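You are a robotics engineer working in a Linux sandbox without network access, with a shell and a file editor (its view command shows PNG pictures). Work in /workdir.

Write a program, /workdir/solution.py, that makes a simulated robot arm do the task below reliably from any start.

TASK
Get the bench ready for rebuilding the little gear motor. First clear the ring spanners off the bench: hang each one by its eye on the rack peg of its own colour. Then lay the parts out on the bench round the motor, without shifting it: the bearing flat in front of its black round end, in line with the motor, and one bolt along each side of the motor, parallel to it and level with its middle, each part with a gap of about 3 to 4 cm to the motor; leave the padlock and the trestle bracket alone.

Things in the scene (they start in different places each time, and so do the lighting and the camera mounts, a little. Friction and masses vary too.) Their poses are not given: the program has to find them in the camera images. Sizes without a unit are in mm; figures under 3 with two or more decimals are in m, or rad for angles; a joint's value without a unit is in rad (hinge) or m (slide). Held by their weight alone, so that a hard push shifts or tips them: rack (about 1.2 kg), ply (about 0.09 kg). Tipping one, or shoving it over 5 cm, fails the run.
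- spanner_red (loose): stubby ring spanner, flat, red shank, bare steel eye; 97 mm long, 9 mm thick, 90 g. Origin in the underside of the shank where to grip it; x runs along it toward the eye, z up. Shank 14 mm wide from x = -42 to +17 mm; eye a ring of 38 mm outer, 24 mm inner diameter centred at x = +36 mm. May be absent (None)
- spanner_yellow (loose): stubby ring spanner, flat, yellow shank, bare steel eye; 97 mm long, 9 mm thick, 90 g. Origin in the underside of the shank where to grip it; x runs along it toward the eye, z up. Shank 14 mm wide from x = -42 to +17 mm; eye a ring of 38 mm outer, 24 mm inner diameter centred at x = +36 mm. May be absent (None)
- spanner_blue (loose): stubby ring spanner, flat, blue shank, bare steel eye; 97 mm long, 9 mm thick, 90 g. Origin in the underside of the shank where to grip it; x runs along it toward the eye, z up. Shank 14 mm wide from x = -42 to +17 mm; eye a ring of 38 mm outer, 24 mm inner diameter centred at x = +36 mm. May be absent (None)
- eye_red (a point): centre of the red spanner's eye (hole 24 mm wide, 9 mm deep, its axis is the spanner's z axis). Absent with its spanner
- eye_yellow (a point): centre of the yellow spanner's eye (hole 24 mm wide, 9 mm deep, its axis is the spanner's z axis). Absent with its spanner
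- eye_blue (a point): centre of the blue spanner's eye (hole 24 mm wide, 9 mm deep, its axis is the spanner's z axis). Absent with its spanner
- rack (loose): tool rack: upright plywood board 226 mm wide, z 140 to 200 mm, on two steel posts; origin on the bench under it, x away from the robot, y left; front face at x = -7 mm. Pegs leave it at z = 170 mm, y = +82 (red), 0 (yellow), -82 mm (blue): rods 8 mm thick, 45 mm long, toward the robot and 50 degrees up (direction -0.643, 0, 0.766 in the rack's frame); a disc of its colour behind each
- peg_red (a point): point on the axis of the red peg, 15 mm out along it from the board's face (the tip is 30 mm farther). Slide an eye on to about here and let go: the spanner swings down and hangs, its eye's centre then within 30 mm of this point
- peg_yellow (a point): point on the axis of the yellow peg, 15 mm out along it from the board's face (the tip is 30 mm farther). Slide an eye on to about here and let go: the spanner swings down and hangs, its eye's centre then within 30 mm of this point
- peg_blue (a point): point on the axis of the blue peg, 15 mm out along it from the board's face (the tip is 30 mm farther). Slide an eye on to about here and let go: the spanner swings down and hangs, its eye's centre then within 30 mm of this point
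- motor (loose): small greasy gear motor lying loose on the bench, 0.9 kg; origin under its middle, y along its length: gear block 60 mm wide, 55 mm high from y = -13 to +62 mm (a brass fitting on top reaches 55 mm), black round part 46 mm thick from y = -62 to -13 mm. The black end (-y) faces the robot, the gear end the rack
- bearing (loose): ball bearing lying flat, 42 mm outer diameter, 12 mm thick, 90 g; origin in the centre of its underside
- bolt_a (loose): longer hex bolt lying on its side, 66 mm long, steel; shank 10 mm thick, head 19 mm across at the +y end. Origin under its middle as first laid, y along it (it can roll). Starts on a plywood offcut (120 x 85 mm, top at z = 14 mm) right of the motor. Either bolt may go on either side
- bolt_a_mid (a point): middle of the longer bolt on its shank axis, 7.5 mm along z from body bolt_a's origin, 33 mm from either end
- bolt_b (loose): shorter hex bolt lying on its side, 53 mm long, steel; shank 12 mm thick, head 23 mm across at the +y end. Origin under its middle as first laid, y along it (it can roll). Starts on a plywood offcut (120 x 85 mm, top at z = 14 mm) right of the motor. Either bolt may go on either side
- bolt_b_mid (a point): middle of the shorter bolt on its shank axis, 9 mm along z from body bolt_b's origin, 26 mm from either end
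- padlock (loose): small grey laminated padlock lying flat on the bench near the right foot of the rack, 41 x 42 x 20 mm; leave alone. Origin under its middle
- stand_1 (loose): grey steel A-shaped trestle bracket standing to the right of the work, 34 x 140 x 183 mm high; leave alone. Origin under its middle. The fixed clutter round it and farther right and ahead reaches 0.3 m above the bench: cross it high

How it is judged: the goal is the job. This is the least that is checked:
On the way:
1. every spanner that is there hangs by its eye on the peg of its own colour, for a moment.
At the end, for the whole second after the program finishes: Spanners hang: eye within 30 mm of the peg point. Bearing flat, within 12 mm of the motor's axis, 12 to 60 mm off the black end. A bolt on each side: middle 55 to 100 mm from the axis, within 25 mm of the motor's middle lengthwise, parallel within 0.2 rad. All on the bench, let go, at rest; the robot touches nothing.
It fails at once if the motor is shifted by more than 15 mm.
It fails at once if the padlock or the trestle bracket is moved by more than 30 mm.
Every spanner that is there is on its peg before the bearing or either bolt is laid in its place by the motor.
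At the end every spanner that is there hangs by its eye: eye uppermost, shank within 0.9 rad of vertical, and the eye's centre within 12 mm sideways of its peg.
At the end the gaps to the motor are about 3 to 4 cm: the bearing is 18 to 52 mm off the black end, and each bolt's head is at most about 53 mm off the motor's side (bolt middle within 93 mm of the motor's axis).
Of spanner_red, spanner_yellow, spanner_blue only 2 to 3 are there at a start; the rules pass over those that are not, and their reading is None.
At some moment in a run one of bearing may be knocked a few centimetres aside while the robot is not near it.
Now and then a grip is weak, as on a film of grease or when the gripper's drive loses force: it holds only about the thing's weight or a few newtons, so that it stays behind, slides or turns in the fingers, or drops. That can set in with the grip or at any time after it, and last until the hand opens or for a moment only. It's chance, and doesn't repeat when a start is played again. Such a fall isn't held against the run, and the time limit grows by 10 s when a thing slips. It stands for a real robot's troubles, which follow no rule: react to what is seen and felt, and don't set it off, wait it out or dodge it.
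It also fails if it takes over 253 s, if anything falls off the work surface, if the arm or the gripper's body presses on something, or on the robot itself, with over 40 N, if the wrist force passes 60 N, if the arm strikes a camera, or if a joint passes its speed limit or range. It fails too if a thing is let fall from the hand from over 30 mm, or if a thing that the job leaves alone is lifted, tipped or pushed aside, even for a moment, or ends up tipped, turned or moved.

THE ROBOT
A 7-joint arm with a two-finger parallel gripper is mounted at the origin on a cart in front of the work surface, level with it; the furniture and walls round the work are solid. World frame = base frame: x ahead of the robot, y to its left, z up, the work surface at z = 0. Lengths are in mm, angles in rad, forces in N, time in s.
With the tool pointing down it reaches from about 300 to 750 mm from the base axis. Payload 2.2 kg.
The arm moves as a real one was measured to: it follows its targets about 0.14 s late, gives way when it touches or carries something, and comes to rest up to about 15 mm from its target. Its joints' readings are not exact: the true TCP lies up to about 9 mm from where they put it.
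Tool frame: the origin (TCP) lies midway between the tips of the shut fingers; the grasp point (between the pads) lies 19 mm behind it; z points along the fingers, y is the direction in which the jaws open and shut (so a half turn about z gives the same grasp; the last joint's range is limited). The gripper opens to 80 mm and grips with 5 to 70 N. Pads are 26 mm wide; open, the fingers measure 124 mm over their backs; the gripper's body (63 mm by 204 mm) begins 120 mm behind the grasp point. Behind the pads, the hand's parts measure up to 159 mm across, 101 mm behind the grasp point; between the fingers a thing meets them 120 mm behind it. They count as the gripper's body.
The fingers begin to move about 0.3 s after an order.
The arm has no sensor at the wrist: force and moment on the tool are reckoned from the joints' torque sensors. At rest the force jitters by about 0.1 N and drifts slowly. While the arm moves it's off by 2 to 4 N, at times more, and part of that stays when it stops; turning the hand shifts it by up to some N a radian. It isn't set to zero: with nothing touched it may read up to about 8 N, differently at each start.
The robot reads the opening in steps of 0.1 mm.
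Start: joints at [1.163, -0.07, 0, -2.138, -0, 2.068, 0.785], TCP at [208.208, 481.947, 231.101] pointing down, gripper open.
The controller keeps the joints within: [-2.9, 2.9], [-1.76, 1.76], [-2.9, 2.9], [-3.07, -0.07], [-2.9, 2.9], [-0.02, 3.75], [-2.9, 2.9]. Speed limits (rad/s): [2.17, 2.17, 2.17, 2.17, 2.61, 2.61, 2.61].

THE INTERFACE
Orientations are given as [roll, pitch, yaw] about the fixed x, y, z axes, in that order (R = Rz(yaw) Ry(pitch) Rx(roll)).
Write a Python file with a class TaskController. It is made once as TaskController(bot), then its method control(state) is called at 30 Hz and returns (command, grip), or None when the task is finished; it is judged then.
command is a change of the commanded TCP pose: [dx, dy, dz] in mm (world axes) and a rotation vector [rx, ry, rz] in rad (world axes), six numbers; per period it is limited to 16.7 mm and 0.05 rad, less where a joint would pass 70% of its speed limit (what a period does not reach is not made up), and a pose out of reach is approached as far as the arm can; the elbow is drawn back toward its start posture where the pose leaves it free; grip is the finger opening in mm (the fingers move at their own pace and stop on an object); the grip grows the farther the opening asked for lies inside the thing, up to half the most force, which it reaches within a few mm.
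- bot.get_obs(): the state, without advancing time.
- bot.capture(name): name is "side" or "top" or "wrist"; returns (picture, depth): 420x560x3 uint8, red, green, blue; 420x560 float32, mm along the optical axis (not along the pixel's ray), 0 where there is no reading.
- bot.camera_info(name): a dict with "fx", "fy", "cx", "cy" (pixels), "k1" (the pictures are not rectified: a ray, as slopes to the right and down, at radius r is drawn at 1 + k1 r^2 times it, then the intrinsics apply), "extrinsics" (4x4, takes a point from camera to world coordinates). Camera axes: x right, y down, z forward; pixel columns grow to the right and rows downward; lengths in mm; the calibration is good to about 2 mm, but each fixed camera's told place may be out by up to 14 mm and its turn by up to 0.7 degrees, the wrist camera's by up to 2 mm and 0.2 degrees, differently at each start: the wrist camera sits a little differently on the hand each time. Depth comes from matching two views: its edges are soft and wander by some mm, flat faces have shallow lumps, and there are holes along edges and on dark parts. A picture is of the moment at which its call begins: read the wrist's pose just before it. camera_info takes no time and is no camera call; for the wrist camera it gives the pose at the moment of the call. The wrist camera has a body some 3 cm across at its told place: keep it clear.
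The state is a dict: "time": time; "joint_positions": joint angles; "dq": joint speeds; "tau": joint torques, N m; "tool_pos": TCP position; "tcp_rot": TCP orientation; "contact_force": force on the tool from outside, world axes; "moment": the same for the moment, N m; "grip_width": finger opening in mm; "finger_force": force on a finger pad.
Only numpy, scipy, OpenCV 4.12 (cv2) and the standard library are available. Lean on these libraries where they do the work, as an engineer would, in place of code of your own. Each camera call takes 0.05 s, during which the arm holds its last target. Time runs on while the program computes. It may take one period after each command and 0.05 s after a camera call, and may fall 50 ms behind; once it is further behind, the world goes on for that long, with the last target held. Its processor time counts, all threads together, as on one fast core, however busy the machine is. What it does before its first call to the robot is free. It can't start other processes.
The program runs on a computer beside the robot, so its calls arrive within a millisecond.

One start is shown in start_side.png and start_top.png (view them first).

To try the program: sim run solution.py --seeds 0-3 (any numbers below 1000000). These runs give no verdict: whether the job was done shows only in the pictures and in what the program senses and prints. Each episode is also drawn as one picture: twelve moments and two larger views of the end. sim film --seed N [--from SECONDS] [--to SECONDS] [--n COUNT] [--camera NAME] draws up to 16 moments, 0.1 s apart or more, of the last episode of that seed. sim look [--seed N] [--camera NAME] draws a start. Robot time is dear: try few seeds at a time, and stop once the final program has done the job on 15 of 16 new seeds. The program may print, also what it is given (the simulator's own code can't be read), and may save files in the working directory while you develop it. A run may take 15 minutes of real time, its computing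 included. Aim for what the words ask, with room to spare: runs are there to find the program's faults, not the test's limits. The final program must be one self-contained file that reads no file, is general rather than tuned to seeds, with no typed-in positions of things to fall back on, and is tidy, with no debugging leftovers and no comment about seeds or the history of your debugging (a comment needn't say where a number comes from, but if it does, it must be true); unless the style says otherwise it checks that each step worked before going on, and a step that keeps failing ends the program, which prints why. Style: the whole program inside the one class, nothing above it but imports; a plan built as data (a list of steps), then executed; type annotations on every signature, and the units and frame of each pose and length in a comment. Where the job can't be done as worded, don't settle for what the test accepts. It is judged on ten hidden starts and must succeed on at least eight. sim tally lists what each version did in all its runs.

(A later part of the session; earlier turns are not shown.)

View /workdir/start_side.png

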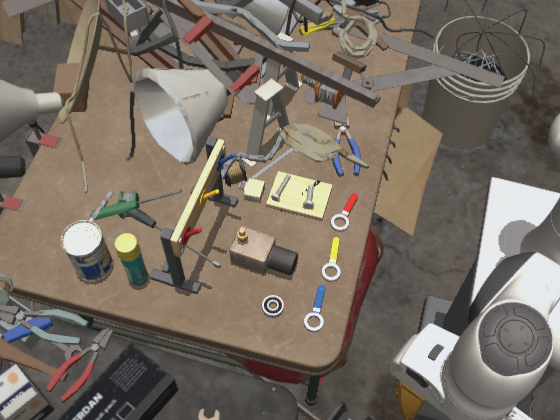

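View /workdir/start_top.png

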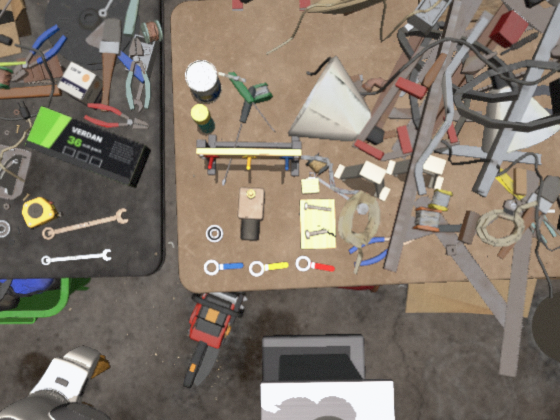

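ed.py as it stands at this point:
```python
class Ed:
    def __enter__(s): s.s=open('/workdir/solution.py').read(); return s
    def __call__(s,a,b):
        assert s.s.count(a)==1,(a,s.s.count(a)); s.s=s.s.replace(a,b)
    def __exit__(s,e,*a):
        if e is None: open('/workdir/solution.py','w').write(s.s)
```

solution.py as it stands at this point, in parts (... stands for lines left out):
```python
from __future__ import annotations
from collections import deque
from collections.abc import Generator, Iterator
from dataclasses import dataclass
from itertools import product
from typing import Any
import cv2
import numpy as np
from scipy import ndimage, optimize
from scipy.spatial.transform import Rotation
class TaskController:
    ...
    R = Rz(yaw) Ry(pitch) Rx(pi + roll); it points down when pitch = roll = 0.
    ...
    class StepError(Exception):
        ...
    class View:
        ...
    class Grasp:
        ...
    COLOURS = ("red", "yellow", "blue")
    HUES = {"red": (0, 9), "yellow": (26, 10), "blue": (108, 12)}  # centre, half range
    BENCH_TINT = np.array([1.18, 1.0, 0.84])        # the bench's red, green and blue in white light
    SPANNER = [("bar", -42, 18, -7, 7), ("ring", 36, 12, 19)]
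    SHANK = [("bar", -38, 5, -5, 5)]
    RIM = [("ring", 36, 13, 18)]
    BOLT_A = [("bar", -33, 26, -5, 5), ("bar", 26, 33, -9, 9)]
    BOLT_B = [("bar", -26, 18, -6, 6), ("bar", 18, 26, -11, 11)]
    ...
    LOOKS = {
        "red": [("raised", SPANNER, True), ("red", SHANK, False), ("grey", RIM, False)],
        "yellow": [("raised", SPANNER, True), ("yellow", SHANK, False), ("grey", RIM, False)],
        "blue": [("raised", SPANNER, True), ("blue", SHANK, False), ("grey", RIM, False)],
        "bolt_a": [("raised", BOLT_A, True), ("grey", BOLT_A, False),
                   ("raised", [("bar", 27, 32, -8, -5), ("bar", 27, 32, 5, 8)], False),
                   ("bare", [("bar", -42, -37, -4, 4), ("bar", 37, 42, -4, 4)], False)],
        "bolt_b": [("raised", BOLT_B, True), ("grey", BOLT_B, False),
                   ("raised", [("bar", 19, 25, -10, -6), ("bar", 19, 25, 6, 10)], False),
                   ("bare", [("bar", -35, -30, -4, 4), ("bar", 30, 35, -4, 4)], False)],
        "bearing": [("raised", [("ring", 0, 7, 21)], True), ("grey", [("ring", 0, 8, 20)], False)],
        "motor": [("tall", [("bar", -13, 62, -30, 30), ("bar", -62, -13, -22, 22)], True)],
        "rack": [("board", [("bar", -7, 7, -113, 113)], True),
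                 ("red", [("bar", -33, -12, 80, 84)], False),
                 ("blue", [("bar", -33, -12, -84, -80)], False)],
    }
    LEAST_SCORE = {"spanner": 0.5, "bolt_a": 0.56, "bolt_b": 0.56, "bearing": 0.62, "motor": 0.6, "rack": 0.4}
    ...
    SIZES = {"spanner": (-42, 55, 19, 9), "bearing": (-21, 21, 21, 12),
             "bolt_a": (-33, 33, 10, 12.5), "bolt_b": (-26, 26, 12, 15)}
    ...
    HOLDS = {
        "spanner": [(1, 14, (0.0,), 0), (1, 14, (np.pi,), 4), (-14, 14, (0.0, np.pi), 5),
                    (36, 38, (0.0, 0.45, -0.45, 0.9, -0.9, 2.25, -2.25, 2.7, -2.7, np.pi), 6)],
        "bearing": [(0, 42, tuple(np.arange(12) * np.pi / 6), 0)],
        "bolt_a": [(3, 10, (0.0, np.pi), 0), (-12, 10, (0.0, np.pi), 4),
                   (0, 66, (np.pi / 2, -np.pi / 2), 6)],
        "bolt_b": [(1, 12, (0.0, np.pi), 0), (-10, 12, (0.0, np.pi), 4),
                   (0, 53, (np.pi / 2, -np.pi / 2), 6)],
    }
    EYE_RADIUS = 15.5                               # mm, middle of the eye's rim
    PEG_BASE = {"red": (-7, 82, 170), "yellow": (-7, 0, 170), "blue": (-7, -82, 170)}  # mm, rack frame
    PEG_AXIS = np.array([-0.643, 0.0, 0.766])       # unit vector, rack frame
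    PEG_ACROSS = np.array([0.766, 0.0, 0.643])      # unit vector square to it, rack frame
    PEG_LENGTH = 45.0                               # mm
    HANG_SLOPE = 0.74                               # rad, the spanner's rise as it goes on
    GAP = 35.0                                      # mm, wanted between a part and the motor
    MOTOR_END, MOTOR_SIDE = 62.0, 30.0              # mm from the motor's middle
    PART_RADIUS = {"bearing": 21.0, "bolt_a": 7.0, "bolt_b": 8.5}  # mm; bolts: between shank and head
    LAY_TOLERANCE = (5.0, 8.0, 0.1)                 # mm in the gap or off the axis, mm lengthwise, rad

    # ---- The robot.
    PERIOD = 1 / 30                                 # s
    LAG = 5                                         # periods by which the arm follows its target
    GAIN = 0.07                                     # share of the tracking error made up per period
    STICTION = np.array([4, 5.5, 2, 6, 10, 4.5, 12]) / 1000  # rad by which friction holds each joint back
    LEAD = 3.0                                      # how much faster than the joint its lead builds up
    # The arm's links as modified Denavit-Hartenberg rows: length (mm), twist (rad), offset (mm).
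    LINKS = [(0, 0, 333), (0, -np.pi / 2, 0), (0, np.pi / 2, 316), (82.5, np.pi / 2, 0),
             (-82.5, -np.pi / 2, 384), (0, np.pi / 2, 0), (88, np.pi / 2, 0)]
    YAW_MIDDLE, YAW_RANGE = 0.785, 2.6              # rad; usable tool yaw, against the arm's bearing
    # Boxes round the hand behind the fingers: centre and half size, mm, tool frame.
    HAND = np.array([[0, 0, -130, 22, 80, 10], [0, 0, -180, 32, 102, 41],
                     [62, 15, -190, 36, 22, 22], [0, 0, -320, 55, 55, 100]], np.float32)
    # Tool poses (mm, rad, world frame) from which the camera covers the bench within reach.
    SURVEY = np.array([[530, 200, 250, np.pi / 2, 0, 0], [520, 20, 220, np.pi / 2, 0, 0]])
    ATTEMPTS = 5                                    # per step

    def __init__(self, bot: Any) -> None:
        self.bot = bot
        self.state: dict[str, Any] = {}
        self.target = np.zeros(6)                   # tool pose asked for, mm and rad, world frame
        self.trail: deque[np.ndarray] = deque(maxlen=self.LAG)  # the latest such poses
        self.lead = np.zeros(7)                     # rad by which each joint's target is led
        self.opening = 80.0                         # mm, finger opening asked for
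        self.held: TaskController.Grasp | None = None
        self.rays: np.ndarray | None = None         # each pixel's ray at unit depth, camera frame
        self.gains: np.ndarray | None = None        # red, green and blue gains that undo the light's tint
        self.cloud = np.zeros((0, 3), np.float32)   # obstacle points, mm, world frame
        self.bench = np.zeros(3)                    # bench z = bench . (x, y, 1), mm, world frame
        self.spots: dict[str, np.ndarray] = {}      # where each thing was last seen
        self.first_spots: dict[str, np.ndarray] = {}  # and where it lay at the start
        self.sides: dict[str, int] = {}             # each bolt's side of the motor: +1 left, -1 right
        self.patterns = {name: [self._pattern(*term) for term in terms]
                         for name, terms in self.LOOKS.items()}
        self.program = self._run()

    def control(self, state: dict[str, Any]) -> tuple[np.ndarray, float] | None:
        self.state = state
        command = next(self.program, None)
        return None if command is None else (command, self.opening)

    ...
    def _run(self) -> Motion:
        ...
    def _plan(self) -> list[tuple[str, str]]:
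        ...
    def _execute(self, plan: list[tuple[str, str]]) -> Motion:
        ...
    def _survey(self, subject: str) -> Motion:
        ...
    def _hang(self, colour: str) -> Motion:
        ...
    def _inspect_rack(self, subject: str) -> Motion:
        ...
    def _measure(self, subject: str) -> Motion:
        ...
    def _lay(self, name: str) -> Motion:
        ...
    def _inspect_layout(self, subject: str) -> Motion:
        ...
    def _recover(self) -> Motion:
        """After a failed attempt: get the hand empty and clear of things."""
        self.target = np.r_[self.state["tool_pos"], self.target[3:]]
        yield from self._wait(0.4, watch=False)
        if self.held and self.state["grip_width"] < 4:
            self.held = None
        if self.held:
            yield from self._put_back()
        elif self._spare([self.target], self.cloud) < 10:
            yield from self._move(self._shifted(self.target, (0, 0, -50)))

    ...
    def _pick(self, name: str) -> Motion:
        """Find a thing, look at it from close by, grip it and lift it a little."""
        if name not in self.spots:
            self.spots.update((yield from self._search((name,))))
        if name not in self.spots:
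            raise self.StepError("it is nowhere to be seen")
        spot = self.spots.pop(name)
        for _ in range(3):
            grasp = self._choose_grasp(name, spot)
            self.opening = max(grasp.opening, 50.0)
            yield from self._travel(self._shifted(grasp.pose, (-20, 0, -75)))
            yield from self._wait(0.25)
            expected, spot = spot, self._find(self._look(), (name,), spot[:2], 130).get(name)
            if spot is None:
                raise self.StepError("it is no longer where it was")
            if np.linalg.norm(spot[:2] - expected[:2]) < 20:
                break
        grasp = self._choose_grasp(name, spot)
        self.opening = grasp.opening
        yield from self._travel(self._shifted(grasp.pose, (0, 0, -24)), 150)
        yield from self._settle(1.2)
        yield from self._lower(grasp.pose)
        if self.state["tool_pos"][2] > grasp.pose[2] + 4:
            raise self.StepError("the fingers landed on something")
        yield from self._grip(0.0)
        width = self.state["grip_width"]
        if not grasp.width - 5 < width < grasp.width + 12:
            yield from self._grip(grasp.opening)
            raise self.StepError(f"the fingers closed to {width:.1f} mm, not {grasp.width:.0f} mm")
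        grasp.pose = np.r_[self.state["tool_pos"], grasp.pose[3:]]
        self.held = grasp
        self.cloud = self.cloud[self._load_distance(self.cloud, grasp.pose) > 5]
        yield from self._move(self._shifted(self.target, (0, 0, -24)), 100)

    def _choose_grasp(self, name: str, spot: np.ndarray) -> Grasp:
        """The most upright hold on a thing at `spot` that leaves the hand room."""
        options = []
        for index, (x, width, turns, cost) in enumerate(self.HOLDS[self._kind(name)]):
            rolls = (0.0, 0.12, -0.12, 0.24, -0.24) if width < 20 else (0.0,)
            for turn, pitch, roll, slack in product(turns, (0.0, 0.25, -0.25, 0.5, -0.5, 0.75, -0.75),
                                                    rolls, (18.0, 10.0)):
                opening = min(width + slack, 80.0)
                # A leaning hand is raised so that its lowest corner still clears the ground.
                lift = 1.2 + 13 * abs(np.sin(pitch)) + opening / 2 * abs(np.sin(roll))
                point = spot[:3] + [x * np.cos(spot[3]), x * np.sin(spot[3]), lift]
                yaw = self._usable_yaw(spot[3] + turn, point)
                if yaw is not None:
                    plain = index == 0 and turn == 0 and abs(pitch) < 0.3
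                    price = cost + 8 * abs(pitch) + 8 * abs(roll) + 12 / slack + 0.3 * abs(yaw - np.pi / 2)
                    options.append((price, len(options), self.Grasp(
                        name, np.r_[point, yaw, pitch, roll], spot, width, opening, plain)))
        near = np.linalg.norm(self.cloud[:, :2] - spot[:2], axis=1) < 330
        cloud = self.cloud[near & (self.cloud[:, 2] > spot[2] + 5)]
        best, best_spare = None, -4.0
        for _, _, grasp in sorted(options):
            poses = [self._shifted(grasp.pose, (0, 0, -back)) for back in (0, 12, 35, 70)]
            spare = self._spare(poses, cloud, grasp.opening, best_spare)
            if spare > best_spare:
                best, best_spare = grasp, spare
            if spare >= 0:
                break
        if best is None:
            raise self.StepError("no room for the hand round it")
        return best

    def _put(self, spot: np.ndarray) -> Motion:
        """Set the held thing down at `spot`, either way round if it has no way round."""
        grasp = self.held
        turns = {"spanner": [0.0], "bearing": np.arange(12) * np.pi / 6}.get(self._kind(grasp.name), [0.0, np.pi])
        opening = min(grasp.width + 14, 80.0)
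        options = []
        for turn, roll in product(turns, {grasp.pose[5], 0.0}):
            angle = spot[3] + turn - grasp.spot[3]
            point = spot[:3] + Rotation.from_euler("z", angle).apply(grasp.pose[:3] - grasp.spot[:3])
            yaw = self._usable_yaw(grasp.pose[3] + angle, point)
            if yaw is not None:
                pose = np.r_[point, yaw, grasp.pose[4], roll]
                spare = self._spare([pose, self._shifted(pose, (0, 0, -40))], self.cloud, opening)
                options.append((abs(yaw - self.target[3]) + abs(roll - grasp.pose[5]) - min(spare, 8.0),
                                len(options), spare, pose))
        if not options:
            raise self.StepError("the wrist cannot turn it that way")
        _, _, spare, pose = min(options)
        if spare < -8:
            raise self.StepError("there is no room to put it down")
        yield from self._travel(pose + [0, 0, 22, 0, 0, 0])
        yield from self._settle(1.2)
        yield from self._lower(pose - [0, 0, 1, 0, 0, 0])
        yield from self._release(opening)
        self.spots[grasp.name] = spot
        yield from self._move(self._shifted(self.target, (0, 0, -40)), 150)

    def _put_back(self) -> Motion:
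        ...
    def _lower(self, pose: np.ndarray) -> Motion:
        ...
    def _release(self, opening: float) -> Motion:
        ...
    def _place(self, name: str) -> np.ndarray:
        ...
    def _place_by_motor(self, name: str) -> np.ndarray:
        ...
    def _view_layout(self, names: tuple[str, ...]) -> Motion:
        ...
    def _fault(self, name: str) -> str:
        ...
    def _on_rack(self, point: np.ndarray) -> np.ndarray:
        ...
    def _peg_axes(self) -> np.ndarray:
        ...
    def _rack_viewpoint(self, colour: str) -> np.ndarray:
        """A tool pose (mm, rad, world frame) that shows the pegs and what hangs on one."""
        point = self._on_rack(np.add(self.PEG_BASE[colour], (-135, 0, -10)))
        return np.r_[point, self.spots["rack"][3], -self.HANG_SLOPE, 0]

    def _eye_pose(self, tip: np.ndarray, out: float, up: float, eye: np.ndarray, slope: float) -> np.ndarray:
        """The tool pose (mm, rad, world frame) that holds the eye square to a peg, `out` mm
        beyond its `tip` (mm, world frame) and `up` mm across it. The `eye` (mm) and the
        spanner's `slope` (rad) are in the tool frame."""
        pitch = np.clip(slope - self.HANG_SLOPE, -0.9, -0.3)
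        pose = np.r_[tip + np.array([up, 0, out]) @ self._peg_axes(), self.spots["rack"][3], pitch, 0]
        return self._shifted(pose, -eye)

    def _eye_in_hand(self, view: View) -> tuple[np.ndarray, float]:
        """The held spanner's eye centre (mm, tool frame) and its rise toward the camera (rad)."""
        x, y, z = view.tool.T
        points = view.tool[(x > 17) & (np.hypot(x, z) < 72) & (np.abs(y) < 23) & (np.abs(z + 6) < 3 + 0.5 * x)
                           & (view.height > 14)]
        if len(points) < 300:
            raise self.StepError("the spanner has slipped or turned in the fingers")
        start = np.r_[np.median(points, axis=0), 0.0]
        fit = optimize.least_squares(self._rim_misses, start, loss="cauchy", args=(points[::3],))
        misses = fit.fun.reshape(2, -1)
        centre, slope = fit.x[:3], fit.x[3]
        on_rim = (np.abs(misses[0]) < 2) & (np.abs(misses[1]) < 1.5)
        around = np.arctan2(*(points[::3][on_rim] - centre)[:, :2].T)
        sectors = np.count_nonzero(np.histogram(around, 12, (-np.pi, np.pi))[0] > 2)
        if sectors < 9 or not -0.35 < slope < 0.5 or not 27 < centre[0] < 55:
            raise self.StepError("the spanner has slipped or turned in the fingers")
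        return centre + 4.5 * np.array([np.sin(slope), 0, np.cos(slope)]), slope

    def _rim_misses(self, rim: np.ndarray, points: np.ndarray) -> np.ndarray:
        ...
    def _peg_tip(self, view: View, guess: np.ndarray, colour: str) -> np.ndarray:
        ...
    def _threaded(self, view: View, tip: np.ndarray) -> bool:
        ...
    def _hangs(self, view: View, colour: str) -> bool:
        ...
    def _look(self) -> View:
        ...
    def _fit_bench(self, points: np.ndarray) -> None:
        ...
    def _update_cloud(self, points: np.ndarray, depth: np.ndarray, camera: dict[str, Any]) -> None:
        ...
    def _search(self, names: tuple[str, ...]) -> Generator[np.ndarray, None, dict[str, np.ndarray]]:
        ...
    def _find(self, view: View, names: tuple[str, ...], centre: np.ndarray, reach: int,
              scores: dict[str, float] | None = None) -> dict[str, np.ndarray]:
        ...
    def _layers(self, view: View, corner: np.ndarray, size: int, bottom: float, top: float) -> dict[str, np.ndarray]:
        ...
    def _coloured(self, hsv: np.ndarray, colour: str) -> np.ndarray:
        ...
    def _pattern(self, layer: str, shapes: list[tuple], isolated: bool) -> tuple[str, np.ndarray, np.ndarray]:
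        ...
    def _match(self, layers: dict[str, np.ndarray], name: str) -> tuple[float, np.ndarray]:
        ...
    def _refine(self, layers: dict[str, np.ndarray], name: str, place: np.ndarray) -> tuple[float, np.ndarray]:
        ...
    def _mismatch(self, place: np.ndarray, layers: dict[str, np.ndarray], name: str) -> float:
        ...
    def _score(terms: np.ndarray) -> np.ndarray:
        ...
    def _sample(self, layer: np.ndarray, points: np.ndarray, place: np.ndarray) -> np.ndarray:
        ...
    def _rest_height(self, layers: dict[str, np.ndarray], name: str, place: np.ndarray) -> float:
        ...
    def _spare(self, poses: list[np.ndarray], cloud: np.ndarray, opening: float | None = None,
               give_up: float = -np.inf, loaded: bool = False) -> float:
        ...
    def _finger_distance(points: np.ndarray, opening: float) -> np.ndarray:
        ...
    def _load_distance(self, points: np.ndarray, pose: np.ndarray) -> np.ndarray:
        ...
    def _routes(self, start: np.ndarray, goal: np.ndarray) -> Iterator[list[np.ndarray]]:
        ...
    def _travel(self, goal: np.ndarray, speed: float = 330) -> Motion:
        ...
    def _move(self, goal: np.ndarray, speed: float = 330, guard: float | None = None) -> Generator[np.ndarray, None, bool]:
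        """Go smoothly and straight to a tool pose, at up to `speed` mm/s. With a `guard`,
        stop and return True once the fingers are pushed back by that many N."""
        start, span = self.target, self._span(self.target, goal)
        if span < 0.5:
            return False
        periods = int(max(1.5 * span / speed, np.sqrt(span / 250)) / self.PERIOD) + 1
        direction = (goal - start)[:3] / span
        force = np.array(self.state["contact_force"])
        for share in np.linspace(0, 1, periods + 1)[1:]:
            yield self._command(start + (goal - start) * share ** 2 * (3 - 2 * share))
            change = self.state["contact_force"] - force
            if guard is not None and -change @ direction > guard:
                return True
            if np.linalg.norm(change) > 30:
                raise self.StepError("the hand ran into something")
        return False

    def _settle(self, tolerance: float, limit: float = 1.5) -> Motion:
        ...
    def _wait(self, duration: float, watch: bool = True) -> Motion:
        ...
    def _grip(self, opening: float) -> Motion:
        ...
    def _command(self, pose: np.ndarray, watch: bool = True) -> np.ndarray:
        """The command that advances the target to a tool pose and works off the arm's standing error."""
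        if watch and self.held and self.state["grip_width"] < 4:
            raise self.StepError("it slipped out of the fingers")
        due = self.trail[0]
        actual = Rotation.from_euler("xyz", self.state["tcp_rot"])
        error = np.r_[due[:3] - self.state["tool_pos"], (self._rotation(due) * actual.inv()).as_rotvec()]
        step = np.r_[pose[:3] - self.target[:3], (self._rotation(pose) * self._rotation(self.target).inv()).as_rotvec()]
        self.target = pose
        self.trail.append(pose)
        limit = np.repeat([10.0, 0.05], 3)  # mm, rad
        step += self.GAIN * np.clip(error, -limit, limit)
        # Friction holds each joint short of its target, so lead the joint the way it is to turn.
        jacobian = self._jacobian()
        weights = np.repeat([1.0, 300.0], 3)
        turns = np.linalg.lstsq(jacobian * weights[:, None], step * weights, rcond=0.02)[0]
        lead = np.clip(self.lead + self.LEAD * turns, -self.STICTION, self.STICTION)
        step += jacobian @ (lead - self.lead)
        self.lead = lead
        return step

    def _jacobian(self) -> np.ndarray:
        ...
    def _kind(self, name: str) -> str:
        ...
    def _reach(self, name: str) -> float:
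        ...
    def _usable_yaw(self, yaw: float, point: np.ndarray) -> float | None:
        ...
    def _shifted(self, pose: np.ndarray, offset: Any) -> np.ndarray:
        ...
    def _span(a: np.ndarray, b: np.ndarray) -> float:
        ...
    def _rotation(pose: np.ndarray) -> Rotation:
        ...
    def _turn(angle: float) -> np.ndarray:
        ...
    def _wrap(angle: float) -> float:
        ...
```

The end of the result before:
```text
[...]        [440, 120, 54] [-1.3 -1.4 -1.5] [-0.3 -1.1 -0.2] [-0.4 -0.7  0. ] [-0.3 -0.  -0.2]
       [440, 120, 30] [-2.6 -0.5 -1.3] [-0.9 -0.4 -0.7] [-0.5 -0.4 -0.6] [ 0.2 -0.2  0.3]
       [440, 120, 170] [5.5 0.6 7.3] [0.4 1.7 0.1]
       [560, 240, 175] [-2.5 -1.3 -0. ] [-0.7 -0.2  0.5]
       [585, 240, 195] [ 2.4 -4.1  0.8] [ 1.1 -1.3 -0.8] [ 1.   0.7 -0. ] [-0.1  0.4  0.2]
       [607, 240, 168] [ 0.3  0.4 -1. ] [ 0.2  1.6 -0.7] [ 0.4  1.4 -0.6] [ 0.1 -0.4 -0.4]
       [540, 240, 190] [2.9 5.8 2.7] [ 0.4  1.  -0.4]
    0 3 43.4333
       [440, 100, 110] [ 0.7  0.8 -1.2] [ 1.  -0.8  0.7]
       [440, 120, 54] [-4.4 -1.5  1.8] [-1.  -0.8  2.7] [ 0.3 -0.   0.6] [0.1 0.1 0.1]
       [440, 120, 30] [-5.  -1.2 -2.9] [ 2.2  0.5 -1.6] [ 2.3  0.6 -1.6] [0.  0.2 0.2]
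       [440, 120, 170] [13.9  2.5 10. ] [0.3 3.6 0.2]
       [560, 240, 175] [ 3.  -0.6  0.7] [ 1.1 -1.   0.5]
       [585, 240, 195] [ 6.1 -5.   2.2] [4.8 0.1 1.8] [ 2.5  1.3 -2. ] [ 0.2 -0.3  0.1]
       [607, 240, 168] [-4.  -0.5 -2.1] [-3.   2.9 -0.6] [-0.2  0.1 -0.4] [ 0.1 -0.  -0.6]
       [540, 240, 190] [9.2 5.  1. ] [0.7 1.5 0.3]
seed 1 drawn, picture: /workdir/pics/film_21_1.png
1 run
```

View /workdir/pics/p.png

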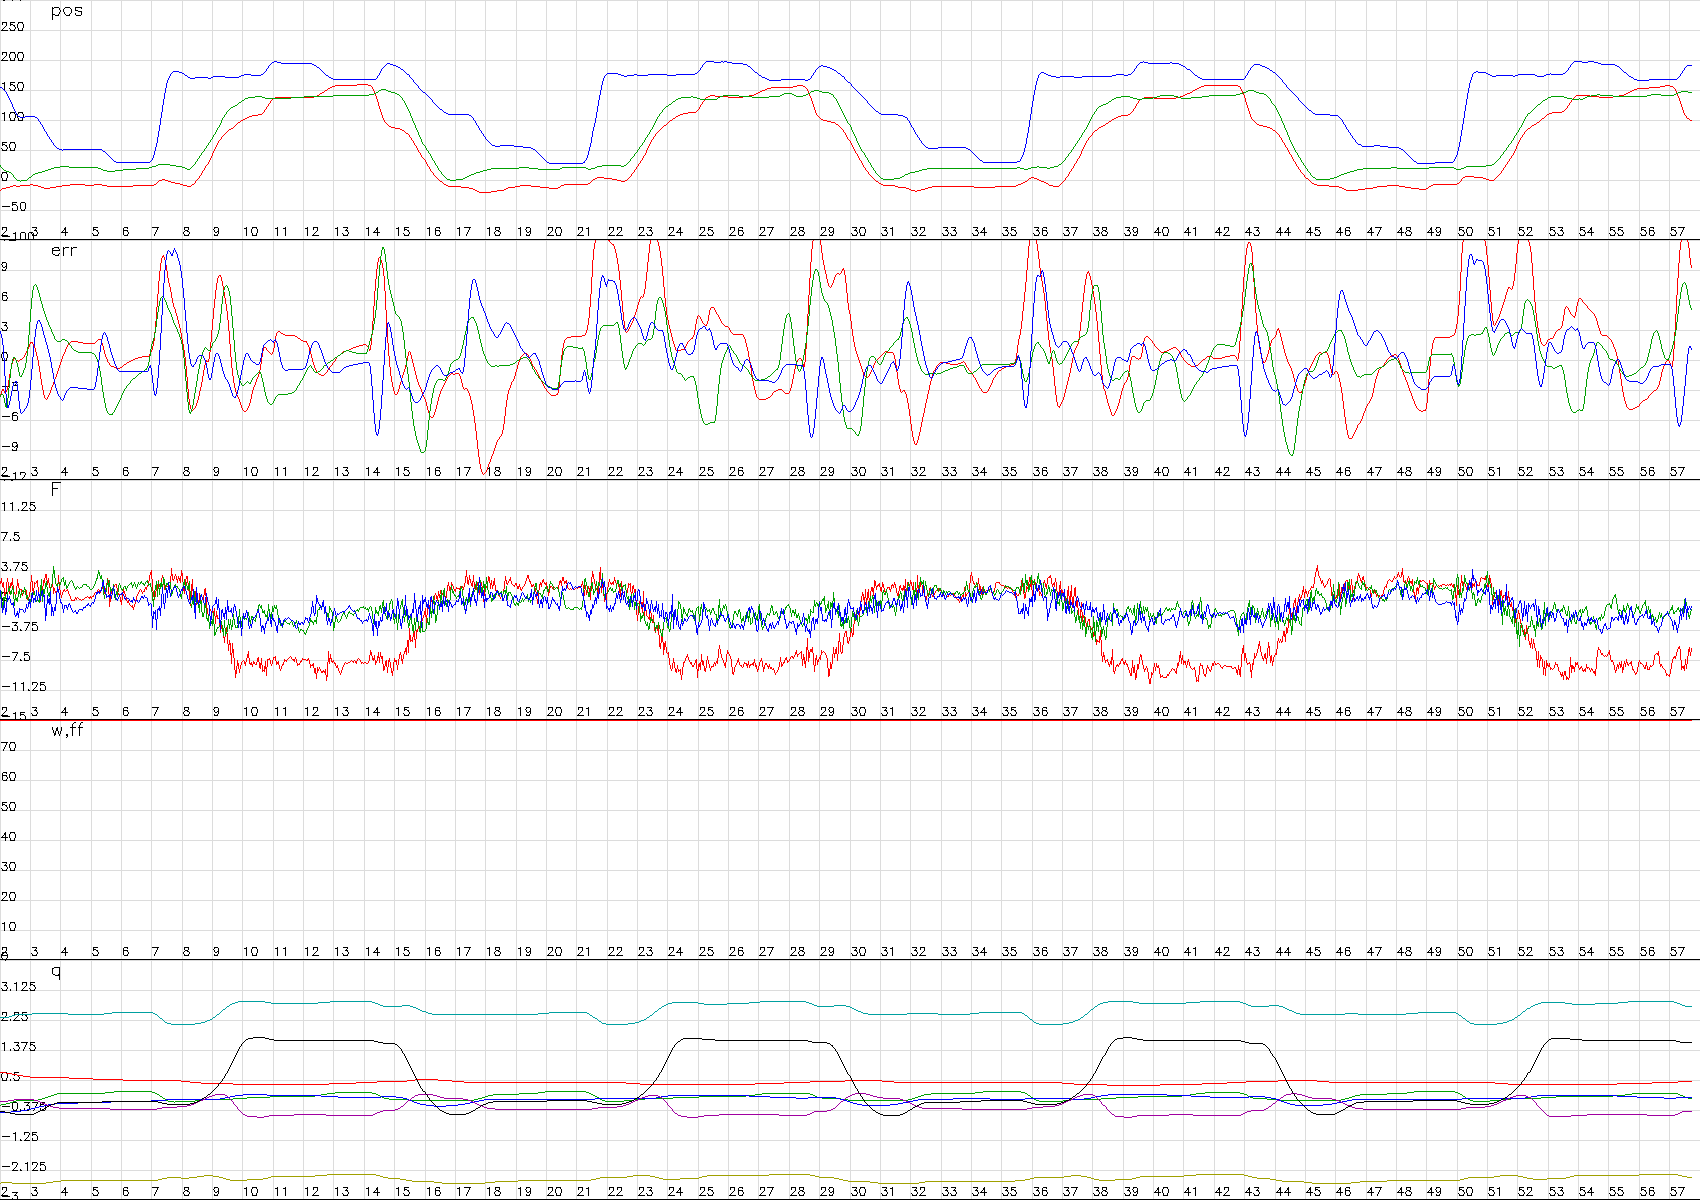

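```bash
cd /workdir; python3 - <<'E'
from ed import Ed
with Ed() as rep:
    rep("GAIN = 0.07 ","GAIN = 0.035")
    rep("LEAD = 3.0","LEAD = 2.0")
    rep('''        limit = np.repeat([10.0, 0.05], 3)  # mm, rad
        step += self.GAIN * np.clip(error, -limit, limit)
''','''        small = np.repeat([5.0, 0.03], 3)  # mm, rad; beyond this an error counts double
        step += self.GAIN * (2 * error - np.clip(error, -small, small))
''')
    rep("np.sqrt(span / 250)","np.sqrt(span / 180)")
    rep('''        force = np.array(self.state["contact_force"])
''','''        force = self.force
''')
    rep('''change = self.state["contact_force"] - force''','''change = self.force - force''')
    rep('''        self.state = state
''','''        self.state = state
        self.force = 0.6 * self.force + 0.4 * np.asarray(state["contact_force"])
''')
    rep('''        self.lead = np.zeros(7) ''','''        self.force = np.zeros(3)                    # N, smoothed force on the tool, world frame
        self.lead = np.zeros(7) ''')
    rep('''if watch and self.held and self.state["grip_width"] < 4:''','''if watch and self.held and self.state["grip_width"] < self.EMPTY:''')
    rep('''if self.held and self.state["grip_width"] < 4:''','''if self.held and self.state["grip_width"] < self.EMPTY:''')
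    rep('''    ATTEMPTS = 5''','''    EMPTY = 1.5                                     # mm; fingers closer than this hold nothing
    FLEX = 13.0                                     # mm by which the opening may read under a held thing's width
    ATTEMPTS = 5''')
    rep("if not grasp.width - 5 < width < grasp.width + 12:","if not max(grasp.width - self.FLEX, self.EMPTY) < width < grasp.width + 10:")
    rep('''        yield from self._move(self._shifted(self.target, (0, 0, -24)), 100)
''','''        yield from self._move(self._shifted(self.target, (0, 0, -28)), 100)
        yield from self._wait(0.2)
''')
    rep('''            yield from self._travel(self._shifted(grasp.pose, (-20, 0, -75)))
''','''            upright = np.r_[grasp.pose[:4], min(grasp.pose[4], 0), 0]
            viewpoints = [self._shifted(pose, (-20, 0, -75)) for pose in (upright, grasp.pose)]
            roomy = self._spare(viewpoints[:1], self.cloud, self.opening) > 5
            yield from self._travel(viewpoints[0 if roomy else 1])
''')
    rep('''                    plain = index == 0 and turn == 0 and abs(pitch) < 0.3
                    price = cost + 8 * abs(pitch) + 8''','''                    plain = index == 0 and turn == 0 and 0 <= pitch < 0.6
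                    lean = self.HANG_LEAN if plain and name in self.COLOURS else 0.0
                    price = cost + 8 * abs(pitch - lean) + 8''')
    rep('''    GAP = 35.0 ''','''    HANG_LEAN = 0.25                                # rad of that taken at the pick, to keep the wrist bent
    GAP = 35.0 ''')
    rep("-self.HANG_SLOPE, 0]","-0.45, 0]")
    rep("(-135, 0, -10)","(-125, 0, 10)")
    rep("slope - self.HANG_SLOPE, -0.9, -0.3)","slope - self.HANG_SLOPE, -0.6, -0.2)")
    rep("(np.abs(z + 6) < 3 + 0.5 * x)","(np.abs(z + 4 + 0.25 * x) < 3 + 0.5 * x)")
    rep("start = np.r_[np.median(points, axis=0), 0.0]","start = np.r_[np.median(points, axis=0), self.held.pose[4]]")
    rep("not -0.35 < slope < 0.5","not -0.1 < slope < 0.65")
    rep("min(spare, 8.0)","min(spare, 15.0)")
E
cat > go.sh <<'E'
cd /workdir; cat solution.py dev_tail.py > dev.py; sim run dev.py --seeds $1 | tee out.txt | grep -v drawn
E
sh go.sh 0-1; for t in $(grep -o 'tag [0-9]*' out.txt | cut -c5-); do echo == $t; cat logs/$t.txt; done
```

```text
seed 0: ran (136.05 s, 5.78 s of it while the program computed)
  peaks (forces smoothed over 0.04 s; joint_speed as a share of its limit): {'wrist_N': 6.03, 'joint_speed': 0.65}
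  printed:
    tag 42466
    75.9 s, lay bolt_a, attempt 1: bolt_a is off by 13 mm along, 1 mm across, 0 mm up and -0.13 rad
    89.6 s, lay bolt_a, attempt 2: bolt_a is off by 6 mm along, -1 mm across, 0 mm up and -0.12 rad
    120.0 s, laying again: bearing is off by 12 mm along, 40 mm across, -0 mm up and 0.00 rad
    Done: the spanners hang and the parts lie round the motor.
seed 1: ran (64.73 s, 3.49 s of it while the program computed)
  peaks (forces smoothed over 0.04 s; joint_speed as a share of its limit): {'wrist_N': 2.47, 'joint_speed': 0.7}
  printed:
    tag 68261
    39.5 s, hang blue, attempt 1: the spanner does not hang on its peg
    43.8 s, hang blue, attempt 2: it is nowhere to be seen
    50.1 s, hang blue, attempt 3: it is nowhere to be seen
    56.6 s, hang blue, attempt 4: it is nowhere to be seen
    62.9 s, hang blue, attempt 5: it is nowhere to be seen
    Stopped: 'hang blue' failed 5 times
2 run
== 42466
2.2 [0] find ('red', 'yellow', 'blue', 'bolt_a', 'bolt_b', 'bearing', 'motor', 'rack') yellow:0.81[444.53 116.36   2.12   1.43] blue:0.83[440.14 238.47   1.6    1.53] bearing:0.89[528.5  256.54   2.12  -0.  ] motor:0.84[563.58 187.48   2.64   0.06] rack:0.74[687.39 160.38   3.58  -0.08]
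4.9 [1] find ('red', 'bolt_a', 'bolt_b', 'rack') bolt_a:0.78[512.94  11.94  15.58   1.72] bolt_b:0.82[567.77   3.53  15.92   1.59]
4.9 [1] grasp yellow [444.67 117.35   6.54   1.43   0.25   0.  ] 32.0 True
6.8 [2] find ('yellow',) yellow:0.86[443.23 117.99   1.77   1.45]
6.8 [2] grasp yellow [443.35 118.98   6.19   1.45   0.25   0.  ] 32.0 True
10.9 [2] lowered [ 0.65 -1.12 -0.7 ] 
11.6 [2] grip 0.0 11.11 34.99
12.2 [3] eye [36.12  1.49 -9.73] 0.25
16.3 [4] eye [35.92  1.61 -9.63] 0.24
16.3 [4] tip [647.29 162.39 211.59] [-4.26 -0.76  3.54] [ 0.26 -0.02  0.04 -2.41 -0.55  2.8   1.65]
18.3 [5] eye [35.95  1.71 -9.69] 0.25
19.7 [6] threaded True [ 0.09  0.31 -1.19]
20.5 [6] grip 36 35.96 0.0
22.1 [7] grasp blue [440.19 239.47   6.02   1.53   0.25   0.  ] 32.0 True
24.5 [8] find ('blue',) blue:0.86[439.65 240.79   1.95   1.54]
24.5 [8] grasp blue [439.67 241.79   6.37   1.54   0.25   0.  ] 32.0 True
28.6 [8] lowered [ 0.02 -1.83 -0.17] 
29.3 [8] grip 0.0 11.01 34.99
30.0 [9] eye [36.8   1.55 -9.56] 0.25
33.9 [10] eye [36.62  1.68 -9.56] 0.25
33.9 [10] tip [640.44  80.54 211.38] [-4.8  -0.86  3.34] [ 0.12 -0.1   0.03 -2.54 -0.43  2.9   1.41]
35.6 [11] eye [36.58  1.74 -9.55] 0.25
36.9 [12] threaded True [ 0.19 -1.23 -0.64]
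37.7 [12] grip 36 35.96 0.0
42.4 [15] find ('red',)
44.0 [16] find ('red',)
45.4 [17] find ('motor', 'bearing') motor:0.84[562.52 187.33   2.36   0.06] bearing:0.88[533.08 232.98   1.96  -0.  ]
45.4 [17] grasp bearing [533.08 232.98   6.38   1.57   0.25   0.  ] 60.0 False
46.6 [18] find ('bearing',) bearing:0.63[533.63 233.02   2.89   0.06]
46.6 [18] grasp bearing [533.63 233.02   7.31   1.63   0.25   0.  ] 60.0 False
50.1 [18] lowered [-1.   -2.11  3.16] 
50.8 [18] grip 0.0 37.67 35.0
56.3 [18] lowered [-2.45  0.    0.61] 
57.0 [18] grip 56 55.95 0.0
59.8 [19] find ('motor', 'bearing') motor:0.85[562.34 187.36   2.31   0.06] bearing:0.89[443.09 180.83   1.58   0.06]
59.8 [19] err bearing [-1.43  0.93 -0.01] -0.0
59.8 [19] grasp bolt_a [512.48  14.9   16.78   1.72   0.     0.  ] 28.0 True
61.1 [20] find ('bolt_a',) bolt_a:0.81[512.39  13.74  15.47   1.73]
61.1 [20] grasp bolt_a [511.91  16.7   16.67   1.73   0.     0.  ] 28.0 True
64.7 [20] lowered [-1.18  0.21  0.99] 
65.4 [20] grip 0.0 6.56 35.0
72.6 [20] lowered [-1.18 -0.54  2.91] 
73.3 [20] grip 24 23.94 0.0
75.9 [21] find ('motor', 'bolt_a') motor:0.85[558.36 181.89   2.31   0.2 ] bolt_a:0.81[556.29 256.12   1.97  -3.07]
75.9 [21] err bolt_a [12.88  1.13  0.06] -0.13
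75.9 [21] RECOVER [515.52 135.14 143.68] 79.99
76.6 [21] grasp bolt_a [553.3  255.91   3.17   3.21   0.     0.  ] 28.0 True
78.6 [22] find ('bolt_a',) bolt_a:0.86[556.43 258.69   2.52  -3.08]
78.6 [22] grasp bolt_a [553.44 258.5    3.72   3.21   0.     0.  ] 28.0 True
82.2 [22] lowered [-2.92 -1.35  3.49] 
82.9 [22] grip 0.0 6.56 35.0
86.1 [22] lowered [-3.64 -2.04  2.78] 
86.8 [22] grip 24 23.94 0.0
89.6 [23] find ('motor', 'bolt_a') motor:0.85[556.34 177.27   2.28   0.31] bolt_a:0.82[540.64 246.54   1.88  -2.95]
89.6 [23] err bolt_a [ 6.46 -1.27  0.04] -0.12
89.6 [23] RECOVER [512.66 128.75 143.36] 79.99
90.3 [23] grasp bolt_a [537.69 245.97   3.08   0.19   0.     0.  ] 20.0 False
92.1 [24] find ('bolt_a',) bolt_a:0.80[538.58 246.67   2.63  -2.92]
92.1 [24] grasp bolt_a [535.65 246.02   3.83   0.22   0.     0.  ] 20.0 False
95.8 [24] lowered [-1.79 -0.33  0.59] 
96.4 [24] grip 0.0 6.56 35.0
100.1 [24] lowered [-3.81 -1.74  2.66] 
100.8 [24] grip 24 23.94 0.0
103.0 [25] find ('motor', 'bolt_a') motor:0.85[556.54 176.76   2.29   0.32] bolt_a:0.80[532.95 242.81   1.82  -2.83]
103.0 [25] err bolt_a [-1.95 -1.89  0.  ] -0.0
103.0 [25] grasp bolt_b [567.75   4.53  18.91   1.59   0.    -0.12] 30.0 True
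104.5 [26] find ('bolt_b',) bolt_b:0.83[567.62   5.28  16.04   1.6 ]
104.5 [26] grasp bolt_b [567.59   6.28  19.04   1.6    0.    -0.12] 30.0 True
108.0 [26] lowered [-1.74  0.41  1.17] 
108.7 [26] grip 0.0 8.69 34.99
115.7 [26] lowered [-2.01 -1.43  0.92] 
116.4 [26] grip 26 25.96 0.0
119.2 [27] find ('motor', 'bolt_b') motor:0.86[556.6  176.55   2.28   0.32] bolt_b:0.72[578.07 101.42   2.76  -2.84]
119.2 [27] err bolt_b [-3.5  -4.56  0.01] -0.03
120.0 [28] find ('motor', 'bearing', 'bolt_a', 'bolt_b') motor:0.85[556.5  176.73   2.29   0.32] bearing:0.90[443.25 180.79   1.57   0.07] bolt_a:0.80[532.84 242.72   1.84  -2.82] bolt_b:0.72[577.81 101.51   2.77  -2.84]
120.0 [28] err bearing [11.87 39.72 -0.2 ] -0.26
120.0 [28] err bolt_a [-1.53 -1.91  0.01] 0.0
120.0 [28] err bolt_b [-3.62 -4.6   0.01] -0.02
120.0 [28] grasp bearing [443.25 180.79   2.77   2.16   0.     0.  ] 60.0 False
121.7 [29] find ('bearing',) bearing:0.88[444.52 182.75   1.8    0.05]
121.7 [29] grasp bearing [444.52 182.75   3.     2.14   0.     0.  ] 60.0 False
124.5 [29] lowered [ 0.61 -0.38  0.63] 
125.2 [29] grip 0.0 38.38 35.0
129.6 [29] lowered [-3.47 -1.6   2.35] 
130.4 [29] grip 56 55.95 0.0
133.5 [30] find ('motor', 'bearing') motor:0.85[556.61 176.8    2.29   0.32] bearing:0.88[440.98 135.32   1.76   0.  ]
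133.5 [30] err bearing [-4.8 -3.5  0. ] -0.31
134.0 [31] find ('motor', 'bearing', 'bolt_a', 'bolt_b') motor:0.86[556.56 176.8    2.28   0.32] bearing:0.88[440.91 135.49   1.73   0.04] bolt_a:0.82[532.89 242.77   1.82  -2.83] bolt_b:0.80[577.66 101.15   2.76  -2.81]
134.0 [31] err bearing [-4.78 -2.53 -0.01] -0.28
134.0 [31] err bolt_a [-1.54 -1.92  0.01] -0.01
134.0 [31] err bolt_b [-3.96 -4.94  0.01] 0.01
== 68261
2.2 [0] find ('red', 'yellow', 'blue', 'bolt_a', 'bolt_b', 'bearing', 'motor', 'rack') red:0.86[438.5  229.5    1.1    1.57] blue:0.85[434.95 124.     1.51   1.47] bearing:0.89[533.58 261.38   1.8    0.06] motor:0.84[552.92 176.51   2.32  -0.04] rack:0.59[682.85 182.39   3.43   0.06]
4.8 [1] find ('yellow', 'bolt_a', 'bolt_b', 'rack') bolt_a:0.77[504.05   4.68  15.24   1.59] bolt_b:0.80[563.31  11.1   15.63   1.65]
4.8 [1] grasp red [438.5  230.5    5.51   1.57   0.25   0.  ] 32.0 True
6.8 [2] find ('red',) red:0.86[438.12 232.03   1.64   1.59]
6.8 [2] grasp red [438.1  233.03   6.06   1.59   0.25   0.  ] 32.0 True
10.9 [2] lowered [ 0.28 -0.26 -0.71] 
11.6 [2] grip 0.0 11.11 34.99
12.2 [3] eye [36.37 -0.14 -9.62] 0.25
16.0 [4] eye [36.19  0.01 -9.61] 0.25
16.0 [4] tip [640.3  264.39 211.56] [-1.92  2.21  3.66] [ 0.53  0.03 -0.08 -2.35 -0.53  2.79  1.64]
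17.8 [5] eye [36.2  -0.06 -9.61] 0.25
19.0 [6] threaded True [-0.31  0.15 -0.62]
19.8 [6] grip 36 35.96 0.0
21.5 [7] grasp blue [435.05 124.99   5.92   1.47   0.25   0.  ] 32.0 True
23.6 [8] find ('blue',) blue:0.85[433.83 125.92   1.36   1.48]
23.6 [8] grasp blue [433.92 126.91   5.78   1.48   0.25   0.  ] 32.0 True
27.7 [8] lowered [ 0.18 -1.58 -0.4 ] 
28.4 [8] grip 0.0 11.11 35.0
29.0 [9] eye [37.28 -0.13 -9.74] 0.25
33.7 [10] eye [37.02 -0.02 -9.7 ] 0.25
33.7 [10] tip [651.32 100.37 211.56] [-0.41  1.92  3.66] [ 0.13 -0.09  0.02 -2.54 -0.21  2.94  1.08]
35.7 [11] eye [37.13  0.1  -9.68] 0.25
37.0 [12] threaded True [ 0.05 -0.92 -1.16]
37.8 [12] grip 36 35.96 0.0
39.5 [13] RECOVER [553.99  91.53 182.78] 35.96
42.3 [15] find ('blue',)
43.8 [16] find ('blue',)
43.8 [16] RECOVER [518.82  18.54 219.9 ] 0.5
48.5 [18] find ('blue',)
50.1 [19] find ('blue',)
50.1 [19] RECOVER [519.02  18.18 219.78] 0.5
55.0 [21] find ('blue',)
56.6 [22] find ('blue',)
56.6 [22] RECOVER [518.94  18.35 219.76] 0.5
61.3 [24] find ('blue',)
62.9 [25] find ('blue',)
62.9 [25] RECOVER [518.93  18.42 219.76] 0.5
```

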